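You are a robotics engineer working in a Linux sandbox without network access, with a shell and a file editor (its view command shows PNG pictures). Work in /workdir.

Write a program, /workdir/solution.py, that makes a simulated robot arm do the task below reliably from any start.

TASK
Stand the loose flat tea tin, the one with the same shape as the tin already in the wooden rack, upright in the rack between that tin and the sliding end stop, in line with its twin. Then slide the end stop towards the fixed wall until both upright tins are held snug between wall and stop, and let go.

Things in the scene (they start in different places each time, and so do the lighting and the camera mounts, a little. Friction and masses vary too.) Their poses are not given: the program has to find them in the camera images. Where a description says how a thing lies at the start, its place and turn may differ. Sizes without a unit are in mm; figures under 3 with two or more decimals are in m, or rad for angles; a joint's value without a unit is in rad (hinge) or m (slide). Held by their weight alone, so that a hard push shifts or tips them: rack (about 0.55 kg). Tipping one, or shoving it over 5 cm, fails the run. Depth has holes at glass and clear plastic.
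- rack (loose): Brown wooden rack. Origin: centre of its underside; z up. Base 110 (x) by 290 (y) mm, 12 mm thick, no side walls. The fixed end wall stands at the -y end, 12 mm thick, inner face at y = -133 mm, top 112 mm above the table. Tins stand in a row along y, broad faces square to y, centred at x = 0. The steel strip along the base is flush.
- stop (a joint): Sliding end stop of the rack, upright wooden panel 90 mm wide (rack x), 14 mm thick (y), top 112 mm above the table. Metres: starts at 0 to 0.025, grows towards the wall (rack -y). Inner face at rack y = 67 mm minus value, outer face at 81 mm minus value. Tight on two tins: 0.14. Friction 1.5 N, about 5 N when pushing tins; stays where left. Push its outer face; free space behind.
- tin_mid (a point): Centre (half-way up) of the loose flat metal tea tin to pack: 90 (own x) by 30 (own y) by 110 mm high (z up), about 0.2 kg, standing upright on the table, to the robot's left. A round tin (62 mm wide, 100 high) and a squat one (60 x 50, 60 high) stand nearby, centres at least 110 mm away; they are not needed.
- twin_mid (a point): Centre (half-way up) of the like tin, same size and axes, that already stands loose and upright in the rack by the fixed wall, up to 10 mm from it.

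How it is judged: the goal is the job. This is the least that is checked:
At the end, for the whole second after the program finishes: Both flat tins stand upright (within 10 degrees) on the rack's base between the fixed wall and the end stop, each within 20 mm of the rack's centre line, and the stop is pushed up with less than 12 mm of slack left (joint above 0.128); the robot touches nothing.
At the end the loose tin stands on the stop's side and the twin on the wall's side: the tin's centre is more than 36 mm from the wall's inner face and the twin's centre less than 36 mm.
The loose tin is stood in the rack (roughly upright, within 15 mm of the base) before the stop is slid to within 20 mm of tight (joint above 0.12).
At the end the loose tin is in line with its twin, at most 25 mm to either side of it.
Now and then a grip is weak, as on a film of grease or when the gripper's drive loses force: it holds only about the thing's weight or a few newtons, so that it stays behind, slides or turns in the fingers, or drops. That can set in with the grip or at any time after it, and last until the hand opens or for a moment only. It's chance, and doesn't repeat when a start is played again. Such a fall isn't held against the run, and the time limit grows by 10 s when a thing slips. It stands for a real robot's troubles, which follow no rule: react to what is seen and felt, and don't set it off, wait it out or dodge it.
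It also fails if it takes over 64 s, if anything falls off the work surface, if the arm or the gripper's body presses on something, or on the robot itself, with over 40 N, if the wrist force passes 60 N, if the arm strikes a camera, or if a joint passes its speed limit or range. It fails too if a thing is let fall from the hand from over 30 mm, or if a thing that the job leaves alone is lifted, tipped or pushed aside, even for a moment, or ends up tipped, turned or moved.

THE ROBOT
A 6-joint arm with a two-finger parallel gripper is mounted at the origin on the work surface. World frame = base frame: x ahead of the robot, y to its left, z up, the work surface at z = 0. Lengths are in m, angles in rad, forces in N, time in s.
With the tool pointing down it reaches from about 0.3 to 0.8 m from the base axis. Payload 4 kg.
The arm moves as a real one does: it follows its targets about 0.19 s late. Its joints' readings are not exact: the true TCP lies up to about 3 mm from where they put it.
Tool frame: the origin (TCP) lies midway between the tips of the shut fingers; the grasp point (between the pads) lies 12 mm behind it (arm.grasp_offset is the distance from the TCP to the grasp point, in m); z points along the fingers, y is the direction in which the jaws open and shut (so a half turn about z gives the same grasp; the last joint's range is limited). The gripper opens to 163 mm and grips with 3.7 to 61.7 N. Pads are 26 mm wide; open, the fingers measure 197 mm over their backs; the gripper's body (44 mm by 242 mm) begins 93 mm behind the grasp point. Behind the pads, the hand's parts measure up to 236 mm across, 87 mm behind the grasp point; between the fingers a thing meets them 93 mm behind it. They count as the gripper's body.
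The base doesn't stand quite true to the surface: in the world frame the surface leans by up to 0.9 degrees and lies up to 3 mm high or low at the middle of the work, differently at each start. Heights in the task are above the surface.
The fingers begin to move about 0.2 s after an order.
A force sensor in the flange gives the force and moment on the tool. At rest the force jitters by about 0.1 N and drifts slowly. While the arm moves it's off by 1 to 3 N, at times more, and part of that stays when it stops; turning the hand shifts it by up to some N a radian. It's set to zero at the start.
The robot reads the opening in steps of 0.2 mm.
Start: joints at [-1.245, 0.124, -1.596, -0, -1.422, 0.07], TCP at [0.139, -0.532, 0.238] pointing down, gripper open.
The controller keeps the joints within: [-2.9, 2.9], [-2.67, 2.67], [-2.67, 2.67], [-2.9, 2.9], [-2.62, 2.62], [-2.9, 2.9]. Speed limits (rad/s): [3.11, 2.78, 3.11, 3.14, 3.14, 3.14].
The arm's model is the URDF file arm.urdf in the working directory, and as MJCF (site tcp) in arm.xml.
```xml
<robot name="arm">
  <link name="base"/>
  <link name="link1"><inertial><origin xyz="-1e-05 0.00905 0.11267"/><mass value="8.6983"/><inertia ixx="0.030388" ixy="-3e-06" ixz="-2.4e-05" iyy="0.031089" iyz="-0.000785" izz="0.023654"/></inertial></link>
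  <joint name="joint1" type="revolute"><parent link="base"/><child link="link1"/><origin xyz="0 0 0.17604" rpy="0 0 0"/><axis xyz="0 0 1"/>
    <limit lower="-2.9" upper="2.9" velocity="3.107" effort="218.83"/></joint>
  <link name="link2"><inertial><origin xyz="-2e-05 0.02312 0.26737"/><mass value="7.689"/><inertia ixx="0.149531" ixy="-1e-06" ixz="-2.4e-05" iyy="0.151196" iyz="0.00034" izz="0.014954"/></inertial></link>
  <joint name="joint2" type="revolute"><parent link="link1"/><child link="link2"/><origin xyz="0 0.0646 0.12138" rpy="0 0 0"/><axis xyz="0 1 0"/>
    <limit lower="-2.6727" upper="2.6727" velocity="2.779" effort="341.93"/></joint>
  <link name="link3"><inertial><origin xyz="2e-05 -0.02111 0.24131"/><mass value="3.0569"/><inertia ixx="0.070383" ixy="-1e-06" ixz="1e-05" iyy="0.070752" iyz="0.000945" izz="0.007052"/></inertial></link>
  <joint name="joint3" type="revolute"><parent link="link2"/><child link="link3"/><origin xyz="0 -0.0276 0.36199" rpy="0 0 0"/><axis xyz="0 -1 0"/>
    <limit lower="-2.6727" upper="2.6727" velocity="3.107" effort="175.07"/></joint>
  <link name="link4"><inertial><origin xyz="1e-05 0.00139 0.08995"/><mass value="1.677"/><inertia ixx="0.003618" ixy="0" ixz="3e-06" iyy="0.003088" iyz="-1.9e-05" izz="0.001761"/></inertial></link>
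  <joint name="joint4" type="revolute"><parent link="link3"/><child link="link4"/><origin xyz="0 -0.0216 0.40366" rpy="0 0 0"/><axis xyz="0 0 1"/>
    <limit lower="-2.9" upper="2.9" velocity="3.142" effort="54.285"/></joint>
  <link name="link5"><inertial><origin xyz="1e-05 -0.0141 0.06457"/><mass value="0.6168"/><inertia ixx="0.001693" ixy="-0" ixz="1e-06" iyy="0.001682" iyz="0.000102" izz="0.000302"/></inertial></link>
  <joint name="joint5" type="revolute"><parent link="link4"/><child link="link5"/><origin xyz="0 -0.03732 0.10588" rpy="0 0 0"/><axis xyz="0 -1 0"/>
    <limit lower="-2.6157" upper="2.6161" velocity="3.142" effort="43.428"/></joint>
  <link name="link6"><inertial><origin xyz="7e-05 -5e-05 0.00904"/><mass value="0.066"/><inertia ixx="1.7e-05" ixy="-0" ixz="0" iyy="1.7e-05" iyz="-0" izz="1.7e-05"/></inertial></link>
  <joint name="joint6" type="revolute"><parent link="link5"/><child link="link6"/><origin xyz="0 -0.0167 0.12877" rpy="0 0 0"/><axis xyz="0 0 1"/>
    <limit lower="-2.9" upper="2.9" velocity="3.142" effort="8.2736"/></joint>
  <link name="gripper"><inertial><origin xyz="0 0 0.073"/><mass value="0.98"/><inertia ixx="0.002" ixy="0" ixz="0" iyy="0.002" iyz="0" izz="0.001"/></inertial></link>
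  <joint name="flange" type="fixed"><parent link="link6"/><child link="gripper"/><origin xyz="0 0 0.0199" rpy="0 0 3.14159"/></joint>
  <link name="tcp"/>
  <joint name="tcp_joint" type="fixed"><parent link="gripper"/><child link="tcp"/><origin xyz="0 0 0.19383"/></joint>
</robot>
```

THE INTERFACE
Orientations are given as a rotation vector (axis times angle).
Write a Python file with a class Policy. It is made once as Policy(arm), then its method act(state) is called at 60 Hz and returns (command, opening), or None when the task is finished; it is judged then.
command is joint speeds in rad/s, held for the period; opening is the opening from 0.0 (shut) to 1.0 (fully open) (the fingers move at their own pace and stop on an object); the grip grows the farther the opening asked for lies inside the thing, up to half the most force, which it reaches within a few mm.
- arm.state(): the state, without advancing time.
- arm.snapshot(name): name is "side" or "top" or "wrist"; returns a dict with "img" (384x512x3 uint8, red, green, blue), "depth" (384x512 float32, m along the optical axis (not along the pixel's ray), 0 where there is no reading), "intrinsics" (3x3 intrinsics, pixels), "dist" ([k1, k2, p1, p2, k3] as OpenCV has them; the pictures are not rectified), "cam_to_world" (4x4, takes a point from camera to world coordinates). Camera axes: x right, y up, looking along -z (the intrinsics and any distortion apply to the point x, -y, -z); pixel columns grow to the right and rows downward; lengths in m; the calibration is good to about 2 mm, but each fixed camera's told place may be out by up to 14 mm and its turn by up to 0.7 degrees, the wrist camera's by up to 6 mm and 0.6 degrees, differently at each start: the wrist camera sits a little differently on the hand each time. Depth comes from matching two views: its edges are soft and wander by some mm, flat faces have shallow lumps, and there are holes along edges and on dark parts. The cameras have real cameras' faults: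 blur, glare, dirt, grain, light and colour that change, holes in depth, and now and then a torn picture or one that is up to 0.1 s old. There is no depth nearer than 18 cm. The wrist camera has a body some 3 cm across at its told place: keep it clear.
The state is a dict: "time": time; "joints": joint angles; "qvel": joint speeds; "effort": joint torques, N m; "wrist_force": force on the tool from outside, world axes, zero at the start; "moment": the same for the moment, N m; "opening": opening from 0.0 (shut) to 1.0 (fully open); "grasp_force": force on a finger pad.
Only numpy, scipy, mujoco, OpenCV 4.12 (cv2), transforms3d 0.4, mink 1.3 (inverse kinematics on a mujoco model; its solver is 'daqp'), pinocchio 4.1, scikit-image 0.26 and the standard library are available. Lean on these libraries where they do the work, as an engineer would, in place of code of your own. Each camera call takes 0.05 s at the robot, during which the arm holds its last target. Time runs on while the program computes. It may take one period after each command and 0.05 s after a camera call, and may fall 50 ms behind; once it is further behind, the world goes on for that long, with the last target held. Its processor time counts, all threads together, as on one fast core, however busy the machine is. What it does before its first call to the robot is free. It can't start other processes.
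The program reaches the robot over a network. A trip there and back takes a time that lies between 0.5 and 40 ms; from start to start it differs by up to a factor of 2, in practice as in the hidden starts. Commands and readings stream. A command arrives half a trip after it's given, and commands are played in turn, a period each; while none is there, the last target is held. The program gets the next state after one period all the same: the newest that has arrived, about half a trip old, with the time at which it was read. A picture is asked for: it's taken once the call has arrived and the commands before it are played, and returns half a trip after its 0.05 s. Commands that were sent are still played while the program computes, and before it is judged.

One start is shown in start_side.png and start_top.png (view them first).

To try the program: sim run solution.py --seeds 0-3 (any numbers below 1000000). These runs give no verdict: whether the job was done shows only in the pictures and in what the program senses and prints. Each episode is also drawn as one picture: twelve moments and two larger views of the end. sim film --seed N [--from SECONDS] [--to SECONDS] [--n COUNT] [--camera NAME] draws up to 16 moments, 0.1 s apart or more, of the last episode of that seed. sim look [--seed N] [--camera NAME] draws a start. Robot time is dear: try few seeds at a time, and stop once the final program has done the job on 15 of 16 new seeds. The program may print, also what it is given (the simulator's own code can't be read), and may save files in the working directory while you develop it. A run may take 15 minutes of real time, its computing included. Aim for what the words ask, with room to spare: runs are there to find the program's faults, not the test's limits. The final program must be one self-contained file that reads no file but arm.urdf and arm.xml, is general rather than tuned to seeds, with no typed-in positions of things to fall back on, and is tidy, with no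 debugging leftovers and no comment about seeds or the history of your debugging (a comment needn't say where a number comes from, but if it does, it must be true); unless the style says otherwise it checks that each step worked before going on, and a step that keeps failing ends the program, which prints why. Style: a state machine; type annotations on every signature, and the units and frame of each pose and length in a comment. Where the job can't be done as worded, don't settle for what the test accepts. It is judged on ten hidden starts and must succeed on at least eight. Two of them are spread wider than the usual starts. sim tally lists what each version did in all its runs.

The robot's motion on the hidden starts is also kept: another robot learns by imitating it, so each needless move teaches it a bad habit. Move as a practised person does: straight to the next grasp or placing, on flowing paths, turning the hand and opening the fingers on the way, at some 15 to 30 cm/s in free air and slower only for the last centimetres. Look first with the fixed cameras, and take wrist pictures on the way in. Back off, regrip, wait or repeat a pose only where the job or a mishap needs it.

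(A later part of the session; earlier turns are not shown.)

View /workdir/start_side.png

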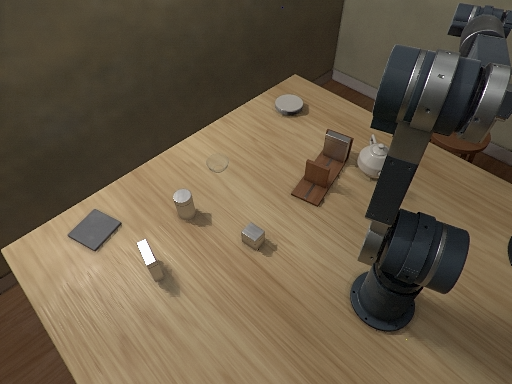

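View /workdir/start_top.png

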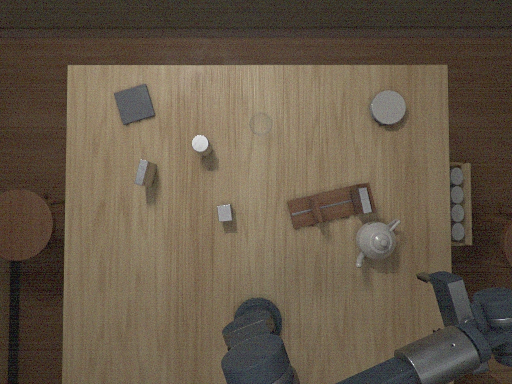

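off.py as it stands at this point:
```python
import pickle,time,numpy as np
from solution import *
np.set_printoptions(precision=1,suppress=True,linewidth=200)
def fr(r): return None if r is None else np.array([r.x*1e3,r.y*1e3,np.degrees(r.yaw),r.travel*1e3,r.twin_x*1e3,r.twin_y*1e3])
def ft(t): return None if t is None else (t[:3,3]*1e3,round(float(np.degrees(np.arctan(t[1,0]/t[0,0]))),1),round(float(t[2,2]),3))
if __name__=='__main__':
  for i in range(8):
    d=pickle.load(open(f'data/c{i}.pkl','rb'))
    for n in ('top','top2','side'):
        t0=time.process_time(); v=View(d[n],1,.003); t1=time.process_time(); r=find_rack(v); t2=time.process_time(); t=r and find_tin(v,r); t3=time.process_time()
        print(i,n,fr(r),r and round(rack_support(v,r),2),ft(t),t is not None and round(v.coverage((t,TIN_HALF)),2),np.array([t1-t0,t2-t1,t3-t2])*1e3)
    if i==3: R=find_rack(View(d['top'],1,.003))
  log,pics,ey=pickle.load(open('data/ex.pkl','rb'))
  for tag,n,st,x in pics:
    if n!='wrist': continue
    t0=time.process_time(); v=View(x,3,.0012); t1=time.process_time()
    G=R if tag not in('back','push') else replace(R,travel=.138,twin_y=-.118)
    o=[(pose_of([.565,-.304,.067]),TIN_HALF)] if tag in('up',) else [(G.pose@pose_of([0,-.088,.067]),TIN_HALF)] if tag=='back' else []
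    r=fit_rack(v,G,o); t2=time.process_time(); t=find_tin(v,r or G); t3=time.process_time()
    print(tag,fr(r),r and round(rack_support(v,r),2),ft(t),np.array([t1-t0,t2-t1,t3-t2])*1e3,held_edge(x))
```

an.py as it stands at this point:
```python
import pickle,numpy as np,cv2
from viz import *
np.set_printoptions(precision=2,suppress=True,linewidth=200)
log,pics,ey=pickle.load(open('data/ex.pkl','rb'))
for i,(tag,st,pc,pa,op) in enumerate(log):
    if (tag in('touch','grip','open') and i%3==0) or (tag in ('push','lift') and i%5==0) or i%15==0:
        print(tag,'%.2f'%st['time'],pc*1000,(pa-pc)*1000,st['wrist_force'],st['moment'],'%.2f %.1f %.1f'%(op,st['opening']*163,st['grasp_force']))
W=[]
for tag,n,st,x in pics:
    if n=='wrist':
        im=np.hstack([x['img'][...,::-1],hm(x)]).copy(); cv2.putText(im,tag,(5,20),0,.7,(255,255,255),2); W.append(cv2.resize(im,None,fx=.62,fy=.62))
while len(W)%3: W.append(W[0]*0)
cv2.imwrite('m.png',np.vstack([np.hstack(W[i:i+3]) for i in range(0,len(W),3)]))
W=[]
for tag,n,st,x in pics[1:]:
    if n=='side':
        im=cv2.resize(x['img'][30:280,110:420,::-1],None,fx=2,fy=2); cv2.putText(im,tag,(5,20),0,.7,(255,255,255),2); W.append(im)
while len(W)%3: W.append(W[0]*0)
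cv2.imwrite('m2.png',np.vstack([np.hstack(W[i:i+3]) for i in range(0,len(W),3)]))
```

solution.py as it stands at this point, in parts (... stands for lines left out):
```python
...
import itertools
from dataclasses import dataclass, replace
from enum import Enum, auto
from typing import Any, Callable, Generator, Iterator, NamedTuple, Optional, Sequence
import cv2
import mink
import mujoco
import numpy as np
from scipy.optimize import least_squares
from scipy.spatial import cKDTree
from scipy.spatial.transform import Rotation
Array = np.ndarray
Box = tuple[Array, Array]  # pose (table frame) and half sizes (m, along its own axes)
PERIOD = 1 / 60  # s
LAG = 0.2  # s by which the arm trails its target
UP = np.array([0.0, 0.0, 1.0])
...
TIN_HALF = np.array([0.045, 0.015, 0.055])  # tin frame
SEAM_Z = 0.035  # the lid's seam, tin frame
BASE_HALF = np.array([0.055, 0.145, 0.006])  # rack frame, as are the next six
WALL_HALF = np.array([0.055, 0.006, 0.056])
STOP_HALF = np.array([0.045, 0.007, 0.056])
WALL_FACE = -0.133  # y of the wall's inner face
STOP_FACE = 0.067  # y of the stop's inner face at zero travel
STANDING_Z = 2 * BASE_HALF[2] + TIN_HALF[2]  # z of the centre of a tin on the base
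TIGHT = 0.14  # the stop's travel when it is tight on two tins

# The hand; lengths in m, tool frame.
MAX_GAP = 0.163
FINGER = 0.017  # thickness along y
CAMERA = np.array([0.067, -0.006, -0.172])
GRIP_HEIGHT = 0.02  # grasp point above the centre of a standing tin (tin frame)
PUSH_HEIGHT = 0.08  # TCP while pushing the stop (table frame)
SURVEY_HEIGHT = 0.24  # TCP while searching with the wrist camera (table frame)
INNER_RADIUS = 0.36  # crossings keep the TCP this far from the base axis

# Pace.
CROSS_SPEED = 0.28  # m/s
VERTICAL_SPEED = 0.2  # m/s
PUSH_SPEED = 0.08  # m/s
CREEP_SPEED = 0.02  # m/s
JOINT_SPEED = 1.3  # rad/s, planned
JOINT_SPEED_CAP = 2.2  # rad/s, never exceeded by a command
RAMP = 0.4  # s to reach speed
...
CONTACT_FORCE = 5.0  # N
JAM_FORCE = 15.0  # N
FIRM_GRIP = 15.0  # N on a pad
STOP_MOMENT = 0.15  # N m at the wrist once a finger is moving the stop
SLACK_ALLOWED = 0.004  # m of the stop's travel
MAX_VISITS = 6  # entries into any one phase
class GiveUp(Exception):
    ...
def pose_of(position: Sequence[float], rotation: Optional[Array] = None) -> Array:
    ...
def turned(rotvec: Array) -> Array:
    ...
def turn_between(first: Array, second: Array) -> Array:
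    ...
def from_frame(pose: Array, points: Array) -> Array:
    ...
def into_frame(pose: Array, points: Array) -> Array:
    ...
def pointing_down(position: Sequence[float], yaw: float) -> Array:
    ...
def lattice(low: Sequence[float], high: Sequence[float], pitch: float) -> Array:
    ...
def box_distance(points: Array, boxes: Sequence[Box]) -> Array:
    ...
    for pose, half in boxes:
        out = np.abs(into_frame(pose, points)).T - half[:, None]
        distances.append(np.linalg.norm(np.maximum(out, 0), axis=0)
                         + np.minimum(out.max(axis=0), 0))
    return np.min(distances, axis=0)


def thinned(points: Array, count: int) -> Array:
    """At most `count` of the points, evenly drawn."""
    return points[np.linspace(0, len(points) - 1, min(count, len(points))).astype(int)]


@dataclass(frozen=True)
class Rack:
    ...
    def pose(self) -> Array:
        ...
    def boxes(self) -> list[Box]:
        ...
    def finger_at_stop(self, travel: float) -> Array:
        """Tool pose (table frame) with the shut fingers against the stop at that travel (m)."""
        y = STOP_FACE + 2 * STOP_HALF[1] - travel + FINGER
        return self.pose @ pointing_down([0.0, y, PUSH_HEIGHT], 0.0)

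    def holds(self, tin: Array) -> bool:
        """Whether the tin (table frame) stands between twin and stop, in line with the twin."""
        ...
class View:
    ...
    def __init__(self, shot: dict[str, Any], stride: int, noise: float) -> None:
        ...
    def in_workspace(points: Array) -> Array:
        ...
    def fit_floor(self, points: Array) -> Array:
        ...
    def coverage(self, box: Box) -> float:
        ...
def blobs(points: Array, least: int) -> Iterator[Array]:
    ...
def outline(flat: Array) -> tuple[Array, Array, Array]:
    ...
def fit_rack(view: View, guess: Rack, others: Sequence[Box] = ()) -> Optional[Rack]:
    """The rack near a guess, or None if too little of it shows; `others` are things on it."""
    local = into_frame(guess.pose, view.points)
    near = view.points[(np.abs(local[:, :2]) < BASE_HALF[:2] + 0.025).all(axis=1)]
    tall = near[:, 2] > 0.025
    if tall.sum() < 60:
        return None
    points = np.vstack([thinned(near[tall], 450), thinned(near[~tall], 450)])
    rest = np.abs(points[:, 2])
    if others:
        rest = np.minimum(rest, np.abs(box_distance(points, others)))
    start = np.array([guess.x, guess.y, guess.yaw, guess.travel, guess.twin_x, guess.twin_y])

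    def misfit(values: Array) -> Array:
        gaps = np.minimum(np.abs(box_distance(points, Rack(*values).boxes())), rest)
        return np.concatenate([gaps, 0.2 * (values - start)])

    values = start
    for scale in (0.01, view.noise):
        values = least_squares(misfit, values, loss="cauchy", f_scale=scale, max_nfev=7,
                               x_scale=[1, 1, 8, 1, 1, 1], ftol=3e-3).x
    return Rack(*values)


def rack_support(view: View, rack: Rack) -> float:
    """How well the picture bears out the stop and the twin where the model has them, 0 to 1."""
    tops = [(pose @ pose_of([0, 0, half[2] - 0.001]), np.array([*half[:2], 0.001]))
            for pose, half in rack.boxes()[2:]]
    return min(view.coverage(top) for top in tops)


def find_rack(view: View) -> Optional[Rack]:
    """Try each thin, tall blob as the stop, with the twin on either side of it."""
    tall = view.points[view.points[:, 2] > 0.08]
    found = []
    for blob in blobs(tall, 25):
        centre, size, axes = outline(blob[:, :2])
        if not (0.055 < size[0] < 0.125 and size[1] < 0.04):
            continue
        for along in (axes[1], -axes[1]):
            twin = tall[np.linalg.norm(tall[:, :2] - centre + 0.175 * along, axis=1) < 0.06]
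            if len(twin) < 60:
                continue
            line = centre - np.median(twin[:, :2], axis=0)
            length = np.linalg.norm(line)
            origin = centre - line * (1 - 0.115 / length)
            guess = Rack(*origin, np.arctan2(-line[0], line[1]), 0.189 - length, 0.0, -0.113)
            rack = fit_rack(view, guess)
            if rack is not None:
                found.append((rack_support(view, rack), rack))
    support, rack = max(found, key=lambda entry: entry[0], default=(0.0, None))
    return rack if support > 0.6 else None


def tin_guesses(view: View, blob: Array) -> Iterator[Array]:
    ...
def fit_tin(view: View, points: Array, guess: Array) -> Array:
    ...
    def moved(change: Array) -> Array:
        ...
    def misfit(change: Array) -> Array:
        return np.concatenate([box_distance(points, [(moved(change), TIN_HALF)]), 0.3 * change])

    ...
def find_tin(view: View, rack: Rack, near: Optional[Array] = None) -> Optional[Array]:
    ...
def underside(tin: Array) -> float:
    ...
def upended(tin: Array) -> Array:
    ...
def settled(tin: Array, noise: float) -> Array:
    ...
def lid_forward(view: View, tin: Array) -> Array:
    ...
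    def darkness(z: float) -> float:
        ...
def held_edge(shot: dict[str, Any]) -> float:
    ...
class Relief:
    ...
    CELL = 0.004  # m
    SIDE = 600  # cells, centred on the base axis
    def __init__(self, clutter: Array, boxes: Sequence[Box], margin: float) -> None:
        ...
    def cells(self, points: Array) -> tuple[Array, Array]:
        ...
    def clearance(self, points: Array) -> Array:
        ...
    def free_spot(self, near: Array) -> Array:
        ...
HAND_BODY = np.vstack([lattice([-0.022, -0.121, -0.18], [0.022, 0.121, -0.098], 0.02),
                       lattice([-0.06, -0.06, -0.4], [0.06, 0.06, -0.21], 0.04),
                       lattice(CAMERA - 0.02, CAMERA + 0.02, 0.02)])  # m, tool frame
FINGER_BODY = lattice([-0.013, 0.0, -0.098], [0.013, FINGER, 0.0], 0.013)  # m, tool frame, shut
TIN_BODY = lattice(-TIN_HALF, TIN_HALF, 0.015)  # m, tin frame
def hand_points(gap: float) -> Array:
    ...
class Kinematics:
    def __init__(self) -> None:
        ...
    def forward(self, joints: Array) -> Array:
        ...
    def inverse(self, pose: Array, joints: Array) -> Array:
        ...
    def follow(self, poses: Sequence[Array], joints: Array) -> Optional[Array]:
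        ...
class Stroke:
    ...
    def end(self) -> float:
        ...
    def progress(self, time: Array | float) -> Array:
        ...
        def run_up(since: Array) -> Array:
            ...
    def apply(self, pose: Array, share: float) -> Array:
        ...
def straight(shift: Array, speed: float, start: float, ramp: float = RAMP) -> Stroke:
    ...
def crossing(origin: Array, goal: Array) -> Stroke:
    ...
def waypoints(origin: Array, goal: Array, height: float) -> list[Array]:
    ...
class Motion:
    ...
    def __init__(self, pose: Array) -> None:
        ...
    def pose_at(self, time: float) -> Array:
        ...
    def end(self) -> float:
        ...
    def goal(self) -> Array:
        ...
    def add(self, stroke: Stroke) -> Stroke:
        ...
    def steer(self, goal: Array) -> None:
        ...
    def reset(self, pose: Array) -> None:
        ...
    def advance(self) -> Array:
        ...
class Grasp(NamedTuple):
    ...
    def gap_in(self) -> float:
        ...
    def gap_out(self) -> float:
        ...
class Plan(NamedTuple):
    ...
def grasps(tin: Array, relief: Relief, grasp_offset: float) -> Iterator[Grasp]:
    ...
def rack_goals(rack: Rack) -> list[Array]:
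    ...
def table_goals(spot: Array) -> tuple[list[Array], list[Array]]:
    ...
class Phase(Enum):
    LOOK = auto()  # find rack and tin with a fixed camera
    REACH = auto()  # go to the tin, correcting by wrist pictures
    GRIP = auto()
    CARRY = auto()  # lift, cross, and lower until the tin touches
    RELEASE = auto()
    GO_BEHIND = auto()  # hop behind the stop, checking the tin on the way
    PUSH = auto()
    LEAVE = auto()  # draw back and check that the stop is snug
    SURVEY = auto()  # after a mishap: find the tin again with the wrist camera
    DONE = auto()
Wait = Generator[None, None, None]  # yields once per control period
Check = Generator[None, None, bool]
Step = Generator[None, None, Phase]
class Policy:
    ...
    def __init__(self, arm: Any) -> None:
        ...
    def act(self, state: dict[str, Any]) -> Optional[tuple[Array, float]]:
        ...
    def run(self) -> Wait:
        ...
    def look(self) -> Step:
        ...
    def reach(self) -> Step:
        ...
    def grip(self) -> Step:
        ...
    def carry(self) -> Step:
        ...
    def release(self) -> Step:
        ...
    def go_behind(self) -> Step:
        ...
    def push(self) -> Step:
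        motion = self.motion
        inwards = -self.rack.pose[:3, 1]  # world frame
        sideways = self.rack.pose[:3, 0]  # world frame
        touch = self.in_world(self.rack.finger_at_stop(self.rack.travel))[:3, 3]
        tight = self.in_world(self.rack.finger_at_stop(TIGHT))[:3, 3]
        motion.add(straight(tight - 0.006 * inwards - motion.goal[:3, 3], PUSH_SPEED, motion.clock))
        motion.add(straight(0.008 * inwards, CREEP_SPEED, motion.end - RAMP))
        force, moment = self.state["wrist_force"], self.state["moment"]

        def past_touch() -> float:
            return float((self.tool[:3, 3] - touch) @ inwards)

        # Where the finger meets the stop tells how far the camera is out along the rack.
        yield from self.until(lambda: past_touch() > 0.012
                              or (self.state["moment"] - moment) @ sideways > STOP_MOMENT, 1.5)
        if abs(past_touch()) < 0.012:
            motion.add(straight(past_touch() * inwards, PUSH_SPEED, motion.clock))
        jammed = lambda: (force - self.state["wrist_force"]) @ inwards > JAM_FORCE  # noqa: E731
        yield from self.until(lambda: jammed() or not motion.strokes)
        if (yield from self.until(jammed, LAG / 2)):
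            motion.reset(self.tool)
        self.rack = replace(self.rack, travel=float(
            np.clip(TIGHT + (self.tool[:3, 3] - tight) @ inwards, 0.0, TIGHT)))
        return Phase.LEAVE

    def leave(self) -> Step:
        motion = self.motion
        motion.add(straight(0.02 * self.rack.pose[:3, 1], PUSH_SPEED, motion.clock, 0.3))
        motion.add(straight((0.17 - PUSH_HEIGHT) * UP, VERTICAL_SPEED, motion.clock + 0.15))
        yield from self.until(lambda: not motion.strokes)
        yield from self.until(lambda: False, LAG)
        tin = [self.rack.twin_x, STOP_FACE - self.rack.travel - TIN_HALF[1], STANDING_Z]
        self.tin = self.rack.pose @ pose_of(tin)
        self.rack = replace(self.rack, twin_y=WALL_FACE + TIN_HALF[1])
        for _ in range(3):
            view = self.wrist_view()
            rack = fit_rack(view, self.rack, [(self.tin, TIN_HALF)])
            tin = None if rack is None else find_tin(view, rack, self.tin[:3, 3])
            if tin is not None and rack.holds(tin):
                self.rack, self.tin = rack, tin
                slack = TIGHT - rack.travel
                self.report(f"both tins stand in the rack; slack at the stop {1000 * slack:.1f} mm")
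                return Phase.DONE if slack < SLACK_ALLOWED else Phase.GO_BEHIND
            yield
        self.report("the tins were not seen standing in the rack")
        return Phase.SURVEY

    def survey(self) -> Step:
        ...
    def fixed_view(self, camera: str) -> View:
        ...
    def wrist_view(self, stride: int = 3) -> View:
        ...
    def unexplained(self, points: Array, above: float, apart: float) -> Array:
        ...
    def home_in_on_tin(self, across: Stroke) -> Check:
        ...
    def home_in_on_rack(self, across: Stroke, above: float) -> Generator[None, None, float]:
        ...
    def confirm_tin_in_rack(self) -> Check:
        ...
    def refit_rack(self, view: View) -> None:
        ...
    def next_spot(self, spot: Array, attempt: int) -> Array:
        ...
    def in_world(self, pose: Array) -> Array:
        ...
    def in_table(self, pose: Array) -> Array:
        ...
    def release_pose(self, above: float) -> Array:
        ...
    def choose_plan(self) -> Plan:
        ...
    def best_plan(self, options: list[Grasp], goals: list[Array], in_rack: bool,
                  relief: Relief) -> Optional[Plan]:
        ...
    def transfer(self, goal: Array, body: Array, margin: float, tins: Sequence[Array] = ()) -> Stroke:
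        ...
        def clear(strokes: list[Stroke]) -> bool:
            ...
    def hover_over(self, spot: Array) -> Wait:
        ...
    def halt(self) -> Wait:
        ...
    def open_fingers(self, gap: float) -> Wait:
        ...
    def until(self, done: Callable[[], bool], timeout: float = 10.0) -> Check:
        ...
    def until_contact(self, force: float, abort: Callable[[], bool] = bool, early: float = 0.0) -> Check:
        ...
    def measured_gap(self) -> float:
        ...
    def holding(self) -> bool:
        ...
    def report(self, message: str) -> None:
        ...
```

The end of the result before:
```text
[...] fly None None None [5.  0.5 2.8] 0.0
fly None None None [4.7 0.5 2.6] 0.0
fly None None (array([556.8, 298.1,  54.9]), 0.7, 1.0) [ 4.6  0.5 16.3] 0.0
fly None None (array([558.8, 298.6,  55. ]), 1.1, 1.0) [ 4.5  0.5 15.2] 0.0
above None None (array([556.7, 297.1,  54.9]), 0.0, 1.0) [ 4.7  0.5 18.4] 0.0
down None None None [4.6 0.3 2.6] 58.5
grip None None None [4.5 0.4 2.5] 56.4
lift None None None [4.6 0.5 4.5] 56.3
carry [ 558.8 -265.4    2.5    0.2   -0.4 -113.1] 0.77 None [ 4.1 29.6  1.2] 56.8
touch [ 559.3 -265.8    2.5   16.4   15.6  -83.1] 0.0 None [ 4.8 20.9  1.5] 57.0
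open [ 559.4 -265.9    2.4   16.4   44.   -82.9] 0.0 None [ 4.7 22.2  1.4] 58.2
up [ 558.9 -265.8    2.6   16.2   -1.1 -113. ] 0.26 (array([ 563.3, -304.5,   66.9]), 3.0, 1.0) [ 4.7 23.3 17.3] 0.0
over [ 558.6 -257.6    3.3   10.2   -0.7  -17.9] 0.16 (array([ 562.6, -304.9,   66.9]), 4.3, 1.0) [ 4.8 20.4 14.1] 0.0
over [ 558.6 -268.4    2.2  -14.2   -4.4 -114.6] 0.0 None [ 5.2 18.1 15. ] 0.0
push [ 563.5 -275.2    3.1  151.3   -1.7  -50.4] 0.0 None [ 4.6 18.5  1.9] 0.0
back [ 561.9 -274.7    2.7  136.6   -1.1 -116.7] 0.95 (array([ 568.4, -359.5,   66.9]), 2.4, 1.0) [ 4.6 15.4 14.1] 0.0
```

```bash
cd /workdir; cat > dbg.py <<'E'
from off import *
def draw(v,r,t=None,c=None,S=1400):
    P=v.points[np.argsort(v.points[:,2])]
    L=into_frame(r.pose,P); k=(abs(L[:,0])<.085)&(abs(L[:,1])<.19); L=L[k]
    im=np.zeros((440,540,3),np.uint8)
    col=cv2.applyColorMap((np.clip((L[:,2]+.02)/.16,0,1)*255).astype(np.uint8)[:,None],cv2.COLORMAP_TURBO)[:,0]
    for p,c in zip(L,col):
        cv2.circle(im,(int(270-p[1]*S),int(120-p[0]*S)),1,c.tolist(),-1)
        if abs(p[0])<.04: cv2.circle(im,(int(270-p[1]*S),int(430-p[2]*S)),1,c.tolist(),-1)
    for pose,h in r.boxes()+([(t,TIN_HALF)] if t is not None else []):
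        c=into_frame(r.pose,pose[:3,3])
        cv2.rectangle(im,(int(270-(c[1]-h[1])*S),int(120-(c[0]-h[0])*S)),(int(270-(c[1]+h[1])*S),int(120-(c[0]+h[0])*S)),(255,255,255))
        cv2.rectangle(im,(int(270-(c[1]-h[1])*S),int(430-(c[2]-h[2])*S)),(int(270-(c[1]+h[1])*S),int(430-(c[2]+h[2])*S)),(255,255,255))
    return im
if __name__=='__main__':
    W=[]
    for i,n in((0,'top'),(2,'top'),(3,'side')):
        v=View(pickle.load(open(f'data/c{i}.pkl','rb'))[n],1,.003); R=find_rack(v); W.append(draw(v,R))
    log,pics,ey=pickle.load(open('data/ex.pkl','rb'))
    for tag,n,st,x in pics:
        if n=='wrist' and tag in('carry','up','back'):
            v=View(x,3,.0012); G=R if tag!='back' else replace(R,travel=.138,twin_y=-.118)
            o=[(pose_of([.565,-.304,.067]),TIN_HALF)] if tag in('up',) else [(G.pose@pose_of([0,-.088,.067]),TIN_HALF)] if tag=='back' else []
            r=fit_rack(v,G,o); print(fr(r)); W.append(draw(v,r,find_tin(v,r)))
    cv2.imwrite('m.png',np.vstack([np.hstack(W[:3]),np.hstack(W[3:])]))
E
python dbg.py
```

View /workdir/m.png

```text
[ 558.9 -265.3    2.4    2.6   -0.4 -113.2]
[ 559.  -265.3    2.2    2.8   -0.3 -113.3]
[ 560.7 -271.5    1.2  126.7    2.8 -113.9]
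```

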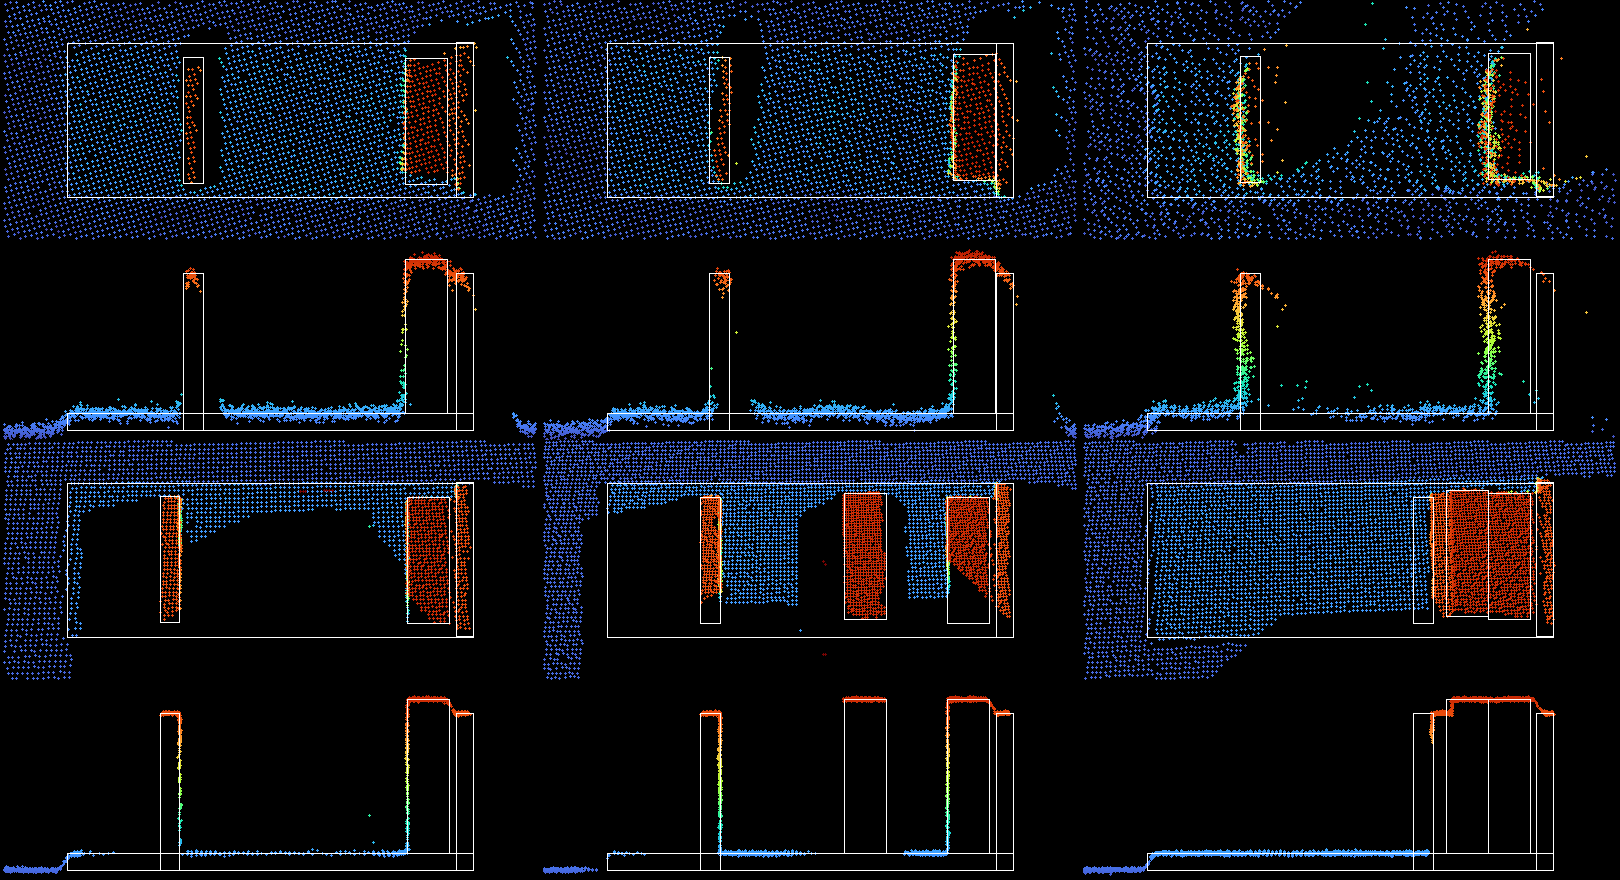

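```bash
cd /workdir; cat > ed.py <<'E'
def sub(*pairs):
    s=open('solution.py').read()
    for a,b in pairs:
        assert s.count(a)==1,(s.count(a),a)
        s=s.replace(a,b)
    open('solution.py','w').write(s)
E
python - <<'E'
from ed import sub
sub(('''def thinned(''','''def face_distance(points: Array, boxes: Sequence[Box], eye: Array) -> Array:
    """Distance (m) from each point (table frame) to the nearest box face turned towards `eye`."""
    squares = np.full(len(points), np.inf)
    for pose, half in boxes:
        local, viewer = into_frame(pose, points).T, into_frame(pose, eye)
        out = np.maximum(np.abs(local) - half[:, None], 0) ** 2
        faces = out.sum(axis=0) - out + (local - (np.sign(viewer) * half)[:, None]) ** 2
        squares = np.minimum(squares, faces[np.abs(viewer) > half].min(axis=0))
    return np.sqrt(np.maximum(squares, 0))


def thinned('''),
('''    local = into_frame(guess.pose, view.points)
    near = view.points[(np.abs(local[:, :2]) < BASE_HALF[:2] + 0.025).all(axis=1)]
    tall = near[:, 2] > 0.025
    if tall.sum() < 60:
        return None
    points = np.vstack([thinned(near[tall], 450), thinned(near[~tall], 450)])
    rest = np.abs(points[:, 2])
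    if others:
        rest = np.minimum(rest, np.abs(box_distance(points, others)))
''','''    outside = (np.abs(into_frame(guess.pose, view.points)[:, :2]) - BASE_HALF[:2]).max(axis=1)
    height = np.where(outside < 0.022, view.points[:, 2], np.nan)
    rim, sides, tops = (view.points[chosen] for chosen in (
        (height < 0.02) & (outside > -0.022), (height > 0.02) & (height < 0.105), height > 0.105))
    if len(sides) + len(tops) < 60:
        return None
    points = np.vstack([thinned(rim, 450), thinned(sides, 250), thinned(tops, 400)])
    rest = np.abs(points[:, 2])  # m to the nearest thing that is not the rack
    if others:
        rest = np.minimum(rest, face_distance(points, others, view.eye))
'''),
("np.minimum(np.abs(box_distance(points, Rack(*values).boxes())), rest)","np.minimum(face_distance(points, Rack(*values).boxes(), view.eye), rest)"),
("[gaps, 0.2 * (values - start)]","[gaps, 0.2 * (values - start)]"),
("np.array([*half[:2], 0.001]))","np.array([*half[:2] - 0.004, 0.001]))"),
("return rack if support > 0.6","return rack if support > 0.5"),
("        return np.concatenate([box_distance(points, [(moved(change), TIN_HALF)]), 0.3 * change])",
"        gaps = face_distance(points, [(moved(change), TIN_HALF)], view.eye)\n        return np.concatenate([gaps, 0.3 * change])"),
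('''        """Tool pose (table frame) with the shut fingers against the stop at that travel (m)."""
        y = STOP_FACE + 2 * STOP_HALF[1] - travel + FINGER
        return self.pose @ pointing_down([0.0, y, PUSH_HEIGHT], 0.0)''',
'''        """Tool pose (table frame) with the shut fingers against the stop at that travel (m).

        The fingers sink as they push, so their friction presses the light rack onto the table.
        """
        y = STOP_FACE + 2 * STOP_HALF[1] - travel + FINGER
        return self.pose @ pointing_down([0.0, y, PUSH_HEIGHT - PUSH_SLOPE * travel], 0.0)'''),
("PUSH_HEIGHT = 0.08  # TCP while pushing the stop (table frame)","PUSH_HEIGHT = 0.085  # TCP against the stop at zero travel (table frame)\nPUSH_SLOPE = 0.15  # m the TCP sinks per m of travel"),
('''        motion.add(straight(tight - 0.006 * inwards - motion.goal[:3, 3], PUSH_SPEED, motion.clock))
        motion.add(straight(0.008 * inwards, CREEP_SPEED, motion.end - RAMP))''',
'''        onwards = inwards - PUSH_SLOPE * UP
        motion.add(straight(tight - 0.012 * onwards - motion.goal[:3, 3], PUSH_SPEED, motion.clock))
        motion.add(straight(0.014 * onwards, CREEP_SPEED, motion.end - RAMP))'''),
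("straight(past_touch() * inwards,","straight(past_touch() * onwards,"),
("straight((0.17 - PUSH_HEIGHT) * UP,","straight((0.16 - self.in_table(self.tool)[2, 3]) * UP,"),
)
E
OMP_NUM_THREADS=1 OPENBLAS_NUM_THREADS=1 python off.py; python dbg.py
```

```text
0 top [ 535.6 -174.3  -17.6   24.2    8.1 -111.8] 0.62 (array([615.9, 281.9,  54.1]), 50.1, 1.0) 0.75 [30.8 33.9 45.8]
0 top2 [ 536.5 -173.4  -16.9   23.7    6.6 -113.2] 0.75 (array([615.8, 280.9,  53.6]), 52.2, 0.987) 0.77 [25.5 34.3 48.4]
0 side [ 526.4 -174.   -16.8   19.8    3.7 -112.6] 0.73 (array([602. , 277.2,  54.9]), 52.1, 1.0) 0.93 [25.5 32.5 46.3]
1 top [ 530.5 -207.2   16.3   11.2   -3.1 -111.4] 0.79 (array([537. ,  78.9,  53.8]), -21.2, 1.0) 0.71 [25.5 33.7 44.2]
1 top2 [ 530.  -210.4   18.1    8.9   -5.3 -108.3] 0.83 (array([537. ,  78.4,  53.3]), -26.8, 1.0) 0.65 [25.4 44.5 47.5]
1 side [ 537.8 -233.    14.7    8.9    1.  -112.6] 0.81 (array([536.9,  47.8,  54.8]), -24.0, 1.0) 0.79 [25.3 32.  47.2]
2 top [ 624.6 -202.6  -14.7   17.2    4.5 -117.2] 0.71 (array([627.4, 180.1,  53.1]), 2.0, 1.0) 0.74 [24.7 30.1 46. ]
2 top2 [ 626.  -204.2  -14.2   17.2    0.7 -115.9] 0.75 (array([631.8, 180.3,  52.9]), 0.5, 1.0) 0.77 [24.9 34.  45.2]
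2 side [ 632.4 -190.3  -12.8   16.7   -2.1 -114.5] 0.54 (array([632.8, 188.2,  54.4]), -0.2, 1.0) 0.83 [27.5 33.6 46.5]
3 top [ 564.  -274.3    2.6    2.4   -1.4 -112.9] 0.79 (array([563.7, 290.1,  54.2]), 2.1, 1.0) 0.85 [27.3 32.6 43.6]
3 top2 [ 565.5 -272.6    3.6    4.5   -3.5 -113.9] 0.83 (array([563.6, 291.8,  53.8]), 2.1, 1.0) 0.86 [26.  30.8 46.2]
3 side [ 565.1 -262.2    2.4    3.6   -2.  -113.4] 0.86 (array([561.8, 297.8,  55.3]), 0.8, 1.0) 0.85 [25.  31.5 26.7]
4 top [ 549.5 -243.9  -13.    19.2   -1.9 -110.5] 0.62 (array([631.9, 135.2,  52.2]), 2.2, 1.0) 0.72 [25.  32.4 48.1]
4 top2 [ 548.1 -242.8  -13.2   20.2   -0.7 -112. ] 0.67 (array([632.1, 134.7,  53.4]), 2.2, 1.0) 0.75 [25.1 31.9 56.5]
4 side [ 563.8 -243.9  -12.9   21.    -1.7 -116.4] 0.74 (array([635.1, 127.1,  55.5]), -1.7, 1.0) 0.81 [26.3 32.4 69.3]
5 top [ 495.   -90.2   -8.4    3.9    3.1 -113.6] 0.71 (array([480.6, 422.7,  53.4]), -8.5, 1.0) 0.71 [26.4 68.9 54.5]
5 top2 None None None False [26.2 62.3  0. ]
5 side [ 500.7  -85.4   -7.3    7.    -1.6 -116.5] 0.85 (array([477.6, 418.5,  55.8]), -6.6, 1.0) 0.88 [27.3 69.4 25.5]
6 top [ 518.3 -236.9   -5.6   25.3    0.1 -110.4] 0.75 (array([558.9,  86. ,  52.4]), -20.3, 1.0) 0.65 [25.7 32.8 45.3]
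6 top2 [ 519.4 -237.5   -4.1   25.8    0.5 -109.4] 0.88 None False [27.6 34.4 47. ]
6 side [ 521.8 -222.9   -4.8   25.5    3.9 -110.8] 0.78 (array([561.4, 100.4,  53. ]), -17.7, 1.0) 0.83 [26.7 32.4 45.4]
7 top None None None False [26.9 64.   0. ]
7 top2 [ 654.6 -132.5   -9.8   10.6    6.7 -115.3] 0.54 (array([544.7,  62.9,  53.9]), -42.3, 1.0) 0.72 [25.8 65.6 45.9]
7 side [ 659.1 -121.9  -10.5    5.8    6.9 -116.2] 0.92 (array([538.1,  71.6,  50.8]), -35.6, 1.0) 0.73 [26.3 55.7 62.8]
fly None None None [ 6.5  1.  10.2] 0.0
fly [ 560.4 -265.8    2.4    2.5   -1.4 -112.9] 0.0 None [ 4.8 16.3  3.8] 0.0
fly None None None [4.5 1.1 3.3] 0.0
fly None None None [4.5 1.  2.6] 0.0
fly None None (array([558.4, 298.1,  54.9]), 0.7, 1.0) [ 4.7  0.9 16.3] 0.0
fly None None (array([558.8, 299. ,  54.9]), 1.1, 1.0) [ 4.5  0.8 15.9] 0.0
above None None (array([556.7, 298.7,  54.9]), 1.1, 1.0) [ 4.7  0.8 14.1] 0.0
down None None None [4.9 0.7 3. ] 58.5
grip None None None [4.7 0.7 2.7] 56.4
lift None None None [4.7 0.7 4.3] 56.3
carry [ 559.  -265.3    2.5    2.6   -0.7 -113.2] 0.98 None [ 4.6 18.6  1.3] 56.8
touch [ 559.6 -265.8    2.5    2.5   -1.1 -113. ] 0.0 None [ 4.6 13.6  1.5] 57.0
open [ 559.4 -266.1    2.4    2.2   -0.6 -112.8] 0.0 None [ 4.8 15.   1.4] 58.2
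up [ 559.1 -265.7    2.4    2.4   -0.9 -113. ] 0.71 (array([ 563.3, -304. ,   66.9]), 3.5, 1.0) [ 4.7 18.6 14.7] 0.0
over [ 558.3 -250.3    3.6   18.1    0.5  -54. ] 0.87 None [ 4.7 18.9  1.7] 0.0
over [ 558.7 -264.     2.4    4.2   -1.4 -112.9] 0.0 None [ 4.7 15.7 13.8] 0.0
push [ 562.6 -274.8    2.7  144.2   -0.5 -104.5] 0.0 None [ 4.8 14.1  1.6] 0.0
back [ 561.8 -274.6    2.7  136.6   -0.5 -117.1] 1.0 (array([ 567.5, -359.6,   66.9]), 2.3, 1.0) [ 4.9 14.  15.5] 0.0
[ 558.8 -265.3    2.4    2.7   -0.4 -113.2]
[ 565.3 -265.5    2.5    2.3   -7.2 -112.9]
[ 561.6 -274.6    2.6  136.7   -0.2 -110.8]
```

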